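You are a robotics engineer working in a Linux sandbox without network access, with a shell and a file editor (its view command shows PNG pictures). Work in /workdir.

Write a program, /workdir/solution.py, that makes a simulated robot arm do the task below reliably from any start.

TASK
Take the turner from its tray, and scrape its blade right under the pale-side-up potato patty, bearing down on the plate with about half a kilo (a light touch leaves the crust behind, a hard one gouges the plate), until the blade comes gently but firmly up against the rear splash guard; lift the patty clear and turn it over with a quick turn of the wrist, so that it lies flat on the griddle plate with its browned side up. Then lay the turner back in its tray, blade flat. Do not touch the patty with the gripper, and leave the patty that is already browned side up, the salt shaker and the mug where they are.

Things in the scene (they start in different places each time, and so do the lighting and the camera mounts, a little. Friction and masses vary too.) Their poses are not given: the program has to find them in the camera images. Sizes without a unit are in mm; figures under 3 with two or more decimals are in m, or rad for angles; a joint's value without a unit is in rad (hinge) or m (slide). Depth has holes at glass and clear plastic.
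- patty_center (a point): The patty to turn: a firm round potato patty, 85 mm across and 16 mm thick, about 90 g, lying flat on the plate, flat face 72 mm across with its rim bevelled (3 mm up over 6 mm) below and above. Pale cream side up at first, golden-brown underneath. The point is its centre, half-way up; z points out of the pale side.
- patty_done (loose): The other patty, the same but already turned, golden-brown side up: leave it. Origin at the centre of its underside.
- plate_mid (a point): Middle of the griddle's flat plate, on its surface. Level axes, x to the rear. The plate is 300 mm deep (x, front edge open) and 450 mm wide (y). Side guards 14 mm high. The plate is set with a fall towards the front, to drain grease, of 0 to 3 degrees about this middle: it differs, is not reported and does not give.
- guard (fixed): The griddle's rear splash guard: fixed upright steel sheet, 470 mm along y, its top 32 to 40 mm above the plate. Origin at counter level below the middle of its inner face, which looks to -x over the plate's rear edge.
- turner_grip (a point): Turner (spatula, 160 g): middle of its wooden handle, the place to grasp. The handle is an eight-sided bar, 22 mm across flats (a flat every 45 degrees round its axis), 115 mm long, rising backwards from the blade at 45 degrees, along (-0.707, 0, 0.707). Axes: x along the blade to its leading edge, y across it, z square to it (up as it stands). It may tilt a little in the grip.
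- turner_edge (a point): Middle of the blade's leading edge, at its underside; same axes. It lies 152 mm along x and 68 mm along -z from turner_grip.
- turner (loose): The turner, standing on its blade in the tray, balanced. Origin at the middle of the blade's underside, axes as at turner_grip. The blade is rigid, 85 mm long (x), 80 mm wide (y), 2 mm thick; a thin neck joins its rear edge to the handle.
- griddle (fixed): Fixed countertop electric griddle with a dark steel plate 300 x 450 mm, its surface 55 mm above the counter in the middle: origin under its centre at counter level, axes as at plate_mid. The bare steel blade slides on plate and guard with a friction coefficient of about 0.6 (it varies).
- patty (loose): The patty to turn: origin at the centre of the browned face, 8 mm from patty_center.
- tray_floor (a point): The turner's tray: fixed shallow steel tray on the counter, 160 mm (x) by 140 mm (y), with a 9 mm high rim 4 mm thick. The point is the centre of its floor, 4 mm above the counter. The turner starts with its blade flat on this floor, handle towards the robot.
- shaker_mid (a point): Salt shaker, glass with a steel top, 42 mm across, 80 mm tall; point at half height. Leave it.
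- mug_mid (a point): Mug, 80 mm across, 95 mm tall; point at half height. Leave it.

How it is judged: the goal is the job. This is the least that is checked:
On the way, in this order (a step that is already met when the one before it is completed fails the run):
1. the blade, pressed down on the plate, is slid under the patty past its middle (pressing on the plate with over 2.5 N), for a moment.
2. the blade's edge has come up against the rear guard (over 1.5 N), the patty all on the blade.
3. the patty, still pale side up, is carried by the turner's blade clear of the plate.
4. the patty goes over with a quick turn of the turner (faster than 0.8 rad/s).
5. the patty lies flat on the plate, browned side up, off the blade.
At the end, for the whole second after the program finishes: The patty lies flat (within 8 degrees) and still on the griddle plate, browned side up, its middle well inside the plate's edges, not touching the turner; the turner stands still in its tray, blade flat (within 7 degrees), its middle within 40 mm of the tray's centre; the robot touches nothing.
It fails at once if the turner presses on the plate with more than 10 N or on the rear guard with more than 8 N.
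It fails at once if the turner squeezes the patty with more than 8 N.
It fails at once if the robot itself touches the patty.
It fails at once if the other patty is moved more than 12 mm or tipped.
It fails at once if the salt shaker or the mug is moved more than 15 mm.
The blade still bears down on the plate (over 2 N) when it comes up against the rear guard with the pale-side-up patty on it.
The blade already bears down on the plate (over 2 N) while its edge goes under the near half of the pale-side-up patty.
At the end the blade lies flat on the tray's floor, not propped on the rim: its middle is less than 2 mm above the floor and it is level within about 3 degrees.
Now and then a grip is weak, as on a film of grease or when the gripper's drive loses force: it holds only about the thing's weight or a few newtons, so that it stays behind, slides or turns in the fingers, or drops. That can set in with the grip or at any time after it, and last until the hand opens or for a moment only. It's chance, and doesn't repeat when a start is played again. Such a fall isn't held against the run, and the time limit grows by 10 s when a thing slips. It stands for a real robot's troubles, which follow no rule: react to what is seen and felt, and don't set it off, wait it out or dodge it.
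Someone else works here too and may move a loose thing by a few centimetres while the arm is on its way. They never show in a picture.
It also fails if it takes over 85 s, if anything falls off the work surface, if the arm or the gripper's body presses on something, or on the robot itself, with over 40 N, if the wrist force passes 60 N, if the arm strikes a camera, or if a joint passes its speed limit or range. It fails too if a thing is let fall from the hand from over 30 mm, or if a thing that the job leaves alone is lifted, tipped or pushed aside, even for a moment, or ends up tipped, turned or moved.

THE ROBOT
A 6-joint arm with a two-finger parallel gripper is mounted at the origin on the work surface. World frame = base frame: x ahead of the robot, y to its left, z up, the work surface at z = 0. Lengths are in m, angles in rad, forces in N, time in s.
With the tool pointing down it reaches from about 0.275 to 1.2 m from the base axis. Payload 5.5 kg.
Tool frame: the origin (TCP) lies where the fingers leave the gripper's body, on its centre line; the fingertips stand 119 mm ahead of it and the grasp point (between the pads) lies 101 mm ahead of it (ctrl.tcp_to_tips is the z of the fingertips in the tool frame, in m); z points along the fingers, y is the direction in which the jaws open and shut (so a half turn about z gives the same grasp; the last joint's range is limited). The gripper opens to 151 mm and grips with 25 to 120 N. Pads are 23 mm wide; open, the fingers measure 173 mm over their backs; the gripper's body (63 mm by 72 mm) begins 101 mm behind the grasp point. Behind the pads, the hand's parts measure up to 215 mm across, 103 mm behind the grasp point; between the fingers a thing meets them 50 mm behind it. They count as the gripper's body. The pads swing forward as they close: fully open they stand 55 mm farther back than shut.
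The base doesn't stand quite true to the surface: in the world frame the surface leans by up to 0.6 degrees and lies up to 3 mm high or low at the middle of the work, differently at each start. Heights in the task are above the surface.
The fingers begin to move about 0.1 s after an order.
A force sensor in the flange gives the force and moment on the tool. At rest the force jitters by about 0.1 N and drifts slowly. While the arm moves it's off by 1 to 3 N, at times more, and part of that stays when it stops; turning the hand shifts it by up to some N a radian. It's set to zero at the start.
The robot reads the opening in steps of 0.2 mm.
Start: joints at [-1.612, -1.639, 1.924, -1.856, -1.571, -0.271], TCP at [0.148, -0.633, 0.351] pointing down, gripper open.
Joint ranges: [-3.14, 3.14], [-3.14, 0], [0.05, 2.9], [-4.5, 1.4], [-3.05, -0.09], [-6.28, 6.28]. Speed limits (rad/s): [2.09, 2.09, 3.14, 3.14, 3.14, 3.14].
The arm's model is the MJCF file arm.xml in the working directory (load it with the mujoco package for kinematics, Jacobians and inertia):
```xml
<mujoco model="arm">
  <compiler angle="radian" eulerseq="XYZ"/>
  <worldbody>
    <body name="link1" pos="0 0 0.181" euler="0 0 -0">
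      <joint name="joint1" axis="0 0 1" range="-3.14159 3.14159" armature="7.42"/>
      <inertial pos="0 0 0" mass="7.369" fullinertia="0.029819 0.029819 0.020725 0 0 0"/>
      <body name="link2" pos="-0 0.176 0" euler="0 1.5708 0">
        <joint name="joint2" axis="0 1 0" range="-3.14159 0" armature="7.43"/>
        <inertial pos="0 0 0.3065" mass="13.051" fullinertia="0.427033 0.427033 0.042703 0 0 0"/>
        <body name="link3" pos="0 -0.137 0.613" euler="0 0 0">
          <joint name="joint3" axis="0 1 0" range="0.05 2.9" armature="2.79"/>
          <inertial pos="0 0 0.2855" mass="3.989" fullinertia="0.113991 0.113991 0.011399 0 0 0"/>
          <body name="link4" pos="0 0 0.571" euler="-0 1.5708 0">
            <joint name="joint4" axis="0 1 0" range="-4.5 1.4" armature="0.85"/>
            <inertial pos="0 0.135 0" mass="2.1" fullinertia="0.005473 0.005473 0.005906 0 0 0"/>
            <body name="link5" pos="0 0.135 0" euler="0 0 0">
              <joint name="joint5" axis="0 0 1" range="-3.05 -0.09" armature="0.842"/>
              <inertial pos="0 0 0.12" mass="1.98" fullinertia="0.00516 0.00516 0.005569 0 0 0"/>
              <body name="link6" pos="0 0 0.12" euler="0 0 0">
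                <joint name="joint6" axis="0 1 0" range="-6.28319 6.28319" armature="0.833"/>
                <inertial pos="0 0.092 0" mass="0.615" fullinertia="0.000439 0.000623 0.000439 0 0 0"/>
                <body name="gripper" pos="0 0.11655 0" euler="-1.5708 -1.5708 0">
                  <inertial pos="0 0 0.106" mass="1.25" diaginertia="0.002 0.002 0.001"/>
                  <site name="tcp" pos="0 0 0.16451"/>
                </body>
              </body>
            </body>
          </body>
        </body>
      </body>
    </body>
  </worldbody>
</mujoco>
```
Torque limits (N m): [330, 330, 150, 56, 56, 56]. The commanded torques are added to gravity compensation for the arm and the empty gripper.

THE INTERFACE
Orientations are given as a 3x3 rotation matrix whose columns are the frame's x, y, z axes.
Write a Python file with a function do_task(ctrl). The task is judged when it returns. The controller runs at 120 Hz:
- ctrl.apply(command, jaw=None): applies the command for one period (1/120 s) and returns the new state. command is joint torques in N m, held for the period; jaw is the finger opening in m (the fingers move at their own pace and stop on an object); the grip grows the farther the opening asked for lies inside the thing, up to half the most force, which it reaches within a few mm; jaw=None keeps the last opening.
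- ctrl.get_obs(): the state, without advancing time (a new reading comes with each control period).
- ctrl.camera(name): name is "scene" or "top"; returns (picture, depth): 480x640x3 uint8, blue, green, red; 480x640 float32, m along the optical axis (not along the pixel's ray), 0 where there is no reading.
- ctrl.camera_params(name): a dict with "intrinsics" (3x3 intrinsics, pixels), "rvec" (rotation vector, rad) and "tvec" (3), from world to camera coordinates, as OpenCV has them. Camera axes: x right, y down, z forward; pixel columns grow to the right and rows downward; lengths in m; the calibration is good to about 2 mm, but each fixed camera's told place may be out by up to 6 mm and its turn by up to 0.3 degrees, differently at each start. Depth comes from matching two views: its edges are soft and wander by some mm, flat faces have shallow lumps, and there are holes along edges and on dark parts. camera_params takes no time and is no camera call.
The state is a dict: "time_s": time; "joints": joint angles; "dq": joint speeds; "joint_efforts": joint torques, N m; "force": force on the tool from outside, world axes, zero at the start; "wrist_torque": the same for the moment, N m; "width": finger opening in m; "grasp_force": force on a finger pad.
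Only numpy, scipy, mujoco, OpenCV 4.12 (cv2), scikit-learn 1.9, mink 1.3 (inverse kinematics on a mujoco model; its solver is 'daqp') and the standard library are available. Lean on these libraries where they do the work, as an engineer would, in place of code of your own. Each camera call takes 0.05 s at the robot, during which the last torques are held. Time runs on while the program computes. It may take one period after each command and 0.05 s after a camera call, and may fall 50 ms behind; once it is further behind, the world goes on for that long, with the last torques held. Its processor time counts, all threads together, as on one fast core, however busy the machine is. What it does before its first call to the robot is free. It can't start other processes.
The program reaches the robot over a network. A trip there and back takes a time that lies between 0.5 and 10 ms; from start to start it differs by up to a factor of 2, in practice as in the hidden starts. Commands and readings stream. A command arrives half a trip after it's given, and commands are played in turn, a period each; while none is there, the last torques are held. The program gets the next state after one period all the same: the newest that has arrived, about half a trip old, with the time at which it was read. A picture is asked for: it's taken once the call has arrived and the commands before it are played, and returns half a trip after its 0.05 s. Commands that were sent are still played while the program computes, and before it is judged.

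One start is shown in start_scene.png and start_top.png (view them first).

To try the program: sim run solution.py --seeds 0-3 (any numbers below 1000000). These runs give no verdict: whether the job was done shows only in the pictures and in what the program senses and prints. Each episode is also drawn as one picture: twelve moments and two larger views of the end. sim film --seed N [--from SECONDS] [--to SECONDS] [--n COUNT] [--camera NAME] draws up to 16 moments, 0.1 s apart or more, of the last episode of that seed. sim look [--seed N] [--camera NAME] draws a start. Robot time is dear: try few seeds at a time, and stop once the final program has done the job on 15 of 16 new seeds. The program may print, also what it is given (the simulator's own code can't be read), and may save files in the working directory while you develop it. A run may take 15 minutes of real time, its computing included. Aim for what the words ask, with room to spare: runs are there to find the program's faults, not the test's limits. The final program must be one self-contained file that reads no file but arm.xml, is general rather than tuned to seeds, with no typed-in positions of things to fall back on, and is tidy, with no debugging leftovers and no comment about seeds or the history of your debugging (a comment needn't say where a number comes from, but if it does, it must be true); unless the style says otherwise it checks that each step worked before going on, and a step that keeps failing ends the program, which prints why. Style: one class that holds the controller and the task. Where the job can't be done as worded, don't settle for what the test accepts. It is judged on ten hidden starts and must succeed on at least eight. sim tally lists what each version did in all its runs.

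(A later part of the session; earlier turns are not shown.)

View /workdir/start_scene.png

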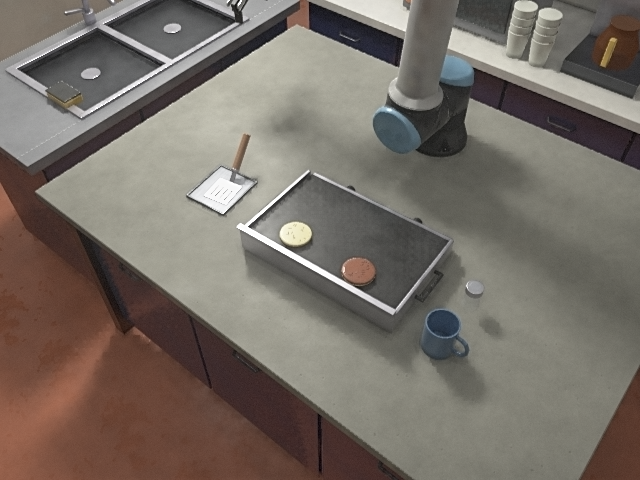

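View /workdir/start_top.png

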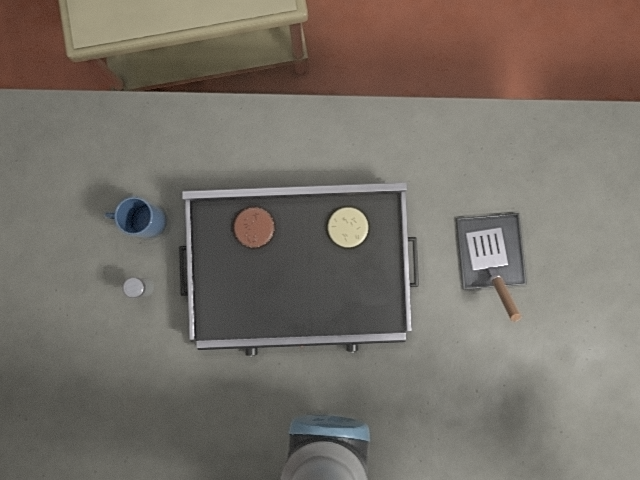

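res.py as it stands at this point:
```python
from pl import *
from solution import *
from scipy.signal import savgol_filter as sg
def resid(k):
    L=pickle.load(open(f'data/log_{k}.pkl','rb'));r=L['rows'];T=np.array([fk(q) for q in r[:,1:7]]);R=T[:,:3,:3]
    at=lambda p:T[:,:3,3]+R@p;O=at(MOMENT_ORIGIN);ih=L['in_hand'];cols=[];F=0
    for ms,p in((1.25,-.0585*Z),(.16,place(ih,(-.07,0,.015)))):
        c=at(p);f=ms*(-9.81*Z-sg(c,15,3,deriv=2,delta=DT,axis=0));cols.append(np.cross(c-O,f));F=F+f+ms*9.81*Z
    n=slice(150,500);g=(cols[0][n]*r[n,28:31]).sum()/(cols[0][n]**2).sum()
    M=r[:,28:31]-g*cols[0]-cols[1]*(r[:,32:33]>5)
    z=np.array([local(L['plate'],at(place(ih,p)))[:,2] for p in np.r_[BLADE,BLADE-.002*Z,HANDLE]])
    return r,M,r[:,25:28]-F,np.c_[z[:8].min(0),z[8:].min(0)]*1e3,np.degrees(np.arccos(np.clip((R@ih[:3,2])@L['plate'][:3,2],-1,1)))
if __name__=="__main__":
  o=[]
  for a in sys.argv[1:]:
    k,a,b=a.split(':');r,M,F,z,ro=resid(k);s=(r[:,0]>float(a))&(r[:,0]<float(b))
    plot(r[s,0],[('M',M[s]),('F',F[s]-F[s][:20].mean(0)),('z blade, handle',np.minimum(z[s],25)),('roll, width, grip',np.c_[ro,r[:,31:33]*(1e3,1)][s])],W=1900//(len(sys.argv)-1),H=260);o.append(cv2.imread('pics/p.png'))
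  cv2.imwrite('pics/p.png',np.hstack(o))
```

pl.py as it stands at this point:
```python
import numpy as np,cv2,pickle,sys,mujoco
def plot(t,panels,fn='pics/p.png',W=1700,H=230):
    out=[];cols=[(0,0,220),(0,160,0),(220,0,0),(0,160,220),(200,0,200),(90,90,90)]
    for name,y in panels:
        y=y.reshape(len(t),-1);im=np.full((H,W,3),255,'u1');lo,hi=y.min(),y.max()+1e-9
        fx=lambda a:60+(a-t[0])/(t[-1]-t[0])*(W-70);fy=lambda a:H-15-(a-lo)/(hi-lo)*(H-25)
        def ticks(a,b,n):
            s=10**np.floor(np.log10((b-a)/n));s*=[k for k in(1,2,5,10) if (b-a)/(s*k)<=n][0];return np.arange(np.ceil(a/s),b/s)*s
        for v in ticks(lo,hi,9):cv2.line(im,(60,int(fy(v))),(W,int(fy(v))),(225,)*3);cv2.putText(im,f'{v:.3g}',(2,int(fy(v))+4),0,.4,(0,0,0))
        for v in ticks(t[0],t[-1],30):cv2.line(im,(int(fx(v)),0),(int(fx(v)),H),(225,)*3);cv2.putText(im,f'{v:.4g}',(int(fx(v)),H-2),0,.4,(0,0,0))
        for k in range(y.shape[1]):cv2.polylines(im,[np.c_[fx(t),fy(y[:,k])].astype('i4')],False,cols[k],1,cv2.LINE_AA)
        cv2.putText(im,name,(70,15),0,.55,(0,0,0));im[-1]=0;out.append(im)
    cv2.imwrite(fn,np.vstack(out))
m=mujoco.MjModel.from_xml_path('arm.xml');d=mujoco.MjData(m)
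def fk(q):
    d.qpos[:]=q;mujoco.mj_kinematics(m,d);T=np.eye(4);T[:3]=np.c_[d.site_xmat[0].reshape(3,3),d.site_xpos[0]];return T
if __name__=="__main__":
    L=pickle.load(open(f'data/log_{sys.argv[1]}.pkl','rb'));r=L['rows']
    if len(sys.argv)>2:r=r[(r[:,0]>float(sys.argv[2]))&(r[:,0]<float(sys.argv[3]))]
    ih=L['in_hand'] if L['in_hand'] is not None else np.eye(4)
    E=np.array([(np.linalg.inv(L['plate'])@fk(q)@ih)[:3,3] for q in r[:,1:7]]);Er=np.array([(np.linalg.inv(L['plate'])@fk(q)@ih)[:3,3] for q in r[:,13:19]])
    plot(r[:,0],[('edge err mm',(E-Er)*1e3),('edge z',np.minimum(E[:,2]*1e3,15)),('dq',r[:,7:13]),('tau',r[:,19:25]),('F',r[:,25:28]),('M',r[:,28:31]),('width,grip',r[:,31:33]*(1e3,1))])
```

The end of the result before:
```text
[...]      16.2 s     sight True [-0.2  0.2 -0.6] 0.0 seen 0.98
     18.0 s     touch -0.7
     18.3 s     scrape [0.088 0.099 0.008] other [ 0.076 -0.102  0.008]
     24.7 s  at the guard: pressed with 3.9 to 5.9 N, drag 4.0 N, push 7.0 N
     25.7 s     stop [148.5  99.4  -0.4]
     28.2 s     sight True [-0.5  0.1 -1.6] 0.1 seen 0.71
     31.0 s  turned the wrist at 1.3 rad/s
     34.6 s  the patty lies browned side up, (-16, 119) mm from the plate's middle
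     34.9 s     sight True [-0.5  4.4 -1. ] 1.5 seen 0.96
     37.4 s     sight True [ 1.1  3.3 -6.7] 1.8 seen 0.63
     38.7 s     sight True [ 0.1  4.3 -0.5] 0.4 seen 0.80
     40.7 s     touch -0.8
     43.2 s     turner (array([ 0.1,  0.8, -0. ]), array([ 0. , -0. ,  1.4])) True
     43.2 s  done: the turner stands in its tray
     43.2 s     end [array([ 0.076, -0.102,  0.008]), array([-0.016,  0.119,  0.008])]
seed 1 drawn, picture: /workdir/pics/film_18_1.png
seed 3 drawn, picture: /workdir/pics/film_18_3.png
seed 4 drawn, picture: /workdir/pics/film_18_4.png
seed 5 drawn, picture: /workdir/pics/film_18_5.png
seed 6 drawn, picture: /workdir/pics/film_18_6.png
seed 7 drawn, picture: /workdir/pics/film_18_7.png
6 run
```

```bash
cd /workdir; sed -i 's/ticks(t\[0\],t\[-1\],30)/ticks(t[0],t[-1],W\/\/60)/' pl.py; python res.py 73721:29.6:35 93534:28.4:31.5 21122:28.8:31.5 1712:29:31.7
cat > off.py <<'E'
from res import *
import glob
np.set_printoptions(precision=2,suppress=True,linewidth=170)
class C:
    def __init__(s,L):s.L=L;s.t=0
    def camera(s,n):
        p=min((p for p in s.L['pics'] if p[1]==n),key=lambda p:abs(p[0]-s.t));return p[2],p[3].astype('f4')
    def camera_params(s,n):
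        K,T=s.L['cams'][n];T=inv(T);return dict(intrinsics=K,tvec=T[:3,3],rvec=turn_of(T))
    def get_obs(s):return dict(joints=s.L['rows'][0,1:7],time_s=0)
    def apply(s,*a):return s.get_obs()
def load(k):
    L=pickle.load(open(f'data/log_{k}.pkl','rb'));c=C(L);r=PattyTurner(c);r.hold=lambda s:0
    r.plate,r.counter,r.tray,r.in_hand,r.as_grasped=L['plate'],L['counter'],L['tray'],L['in_hand'],L['in_hand']
    def at(t):c.t=t;r.look();r.target=fk(L['rows'][np.searchsorted(L['rows'][:,0],t),1:7])
    return r,at,[p[0] for p in L['pics'] if p[1]=='top']
if __name__=="__main__":
  for k in(73721,26859,93534,96718,21122,1712,98676):
    r,at,ts=load(k);at(ts[0]);T,_=r.find_turner()
    a,b=[r.fit(T,[BLADE_PART],[c],SLIDING)[0] for c in r.cameras];print(k,'gap at blade',(place(b,BLADE_MID)-place(a,BLADE_MID))*1e3)
    at([t for t in ts if t>26][0])
    for c in r.cameras:c.steel=c.bright-1.5*np.clip(c.warm-.15,0,.6);c.st2=np.where(cv2.dilate(c.pale,np.ones((3,3)))>0,np.float32('nan'),c.bright)
    for parts in([BLADE_PART],[(BLADE,'steel')],[(BLADE,'st2')]):
        T,s=r.fit(r.turner,parts,r.cameras,BETWEEN_PADS,(2,2,2));D=inv(r.turner)@T;print('   ',parts[0][1],(place(D,BLADE_MID)-BLADE_MID)*1e3,np.degrees(turn_of(D)@JAW_AXIS).round(1),round(s,2))
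    print('    patty',[np.array(r.patties_seen(c,'pale',r.turner@pose(.002*Z)))*1e3 for c in r.cameras])
E
python off.py
```

View /workdir/pics/p.png

```text
73721 gap at blade [ 0.41 -1.93 -0.01]
    bright [-0.32 -0.03 -0.94] 0.1 0.76
    steel [-0.27 -0.01 -1.17] 0.3 0.77
    st2 [-0.73 -0.31  0.45] -0.9 0.05
    patty [array([[-42.54,   0.16,   8.  ]]), array([[-43.28,   0.1 ,   8.  ]])]
26859 gap at blade [0.19 1.65 0.02]
    bright [-0.16  0.78  0.37] 0.4 0.74
    steel [-0.19  0.84  0.02] 0.4 0.78
    st2 [-0.33  1.46  0.26] -0.2 0.03
    patty [array([[-42.12,  -0.04,   8.  ]]), array([[-41.04,   1.34,   8.  ]])]
93534 gap at blade [ 1.21 -1.11  0.01]
    bright [ 0.06  0.04 -0.49] 0.4 0.7
    steel [ 0.08  0.03 -0.77] 0.4 0.73
    st2 [-0.01 -0.1   0.07] 0.0 0.04
    patty [array([[-41.78,  -0.52,   8.  ]]), array([[-41.05,  -0.57,   8.  ]])]
96718 gap at blade [ 4.33  1.66 -0.04]
    bright [-1.19 -0.29 -0.35] -0.3 0.72
    steel [-1.14 -0.28 -0.44] -0.4 0.74
    st2 [-1.85 -0.43  1.1 ] -0.6 0.03
    patty [array([[-43.05,   0.28,   8.  ]]), array([[-42.67,  -0.18,   8.  ]])]
21122 gap at blade [ 2.68 -2.16 -0.02]
    bright [-0.37  0.08  0.28] 0.2 0.76
    steel [-0.37  0.07  0.  ] 0.2 0.8
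    st2 [-1.06  0.44  1.2 ] 0.1 0.04
    patty [array([[-42.68,   2.69,   8.  ]]), array([[-41.83,   2.17,   8.  ]])]
1712 gap at blade [ 2.12  3.09 -0.02]
    bright [-0.45 -0.18 -1.4 ] 0.2 0.73
    steel [-0.53 -0.08 -1.5 ] 0.1 0.75
    st2 [-0.42 -0.15 -0.15] -0.3 0.05
    patty [array([[-42.37,  -0.68,   8.  ]]), array([[-43.23,  -1.26,   8.  ]])]
98676 gap at blade [-2.01  3.05  0.02]
    bright [-0.22 -0.02 -0.95] 0.2 0.71
    steel [-0.19  0.08 -1.29] 0.0 0.75
    st2 [-0.73 -0.39  0.99] -0.8 0.04
    patty [array([[-42.79,  -0.69,   8.  ]]), array([[-41.34,  -0.08,   8.  ]])]
```

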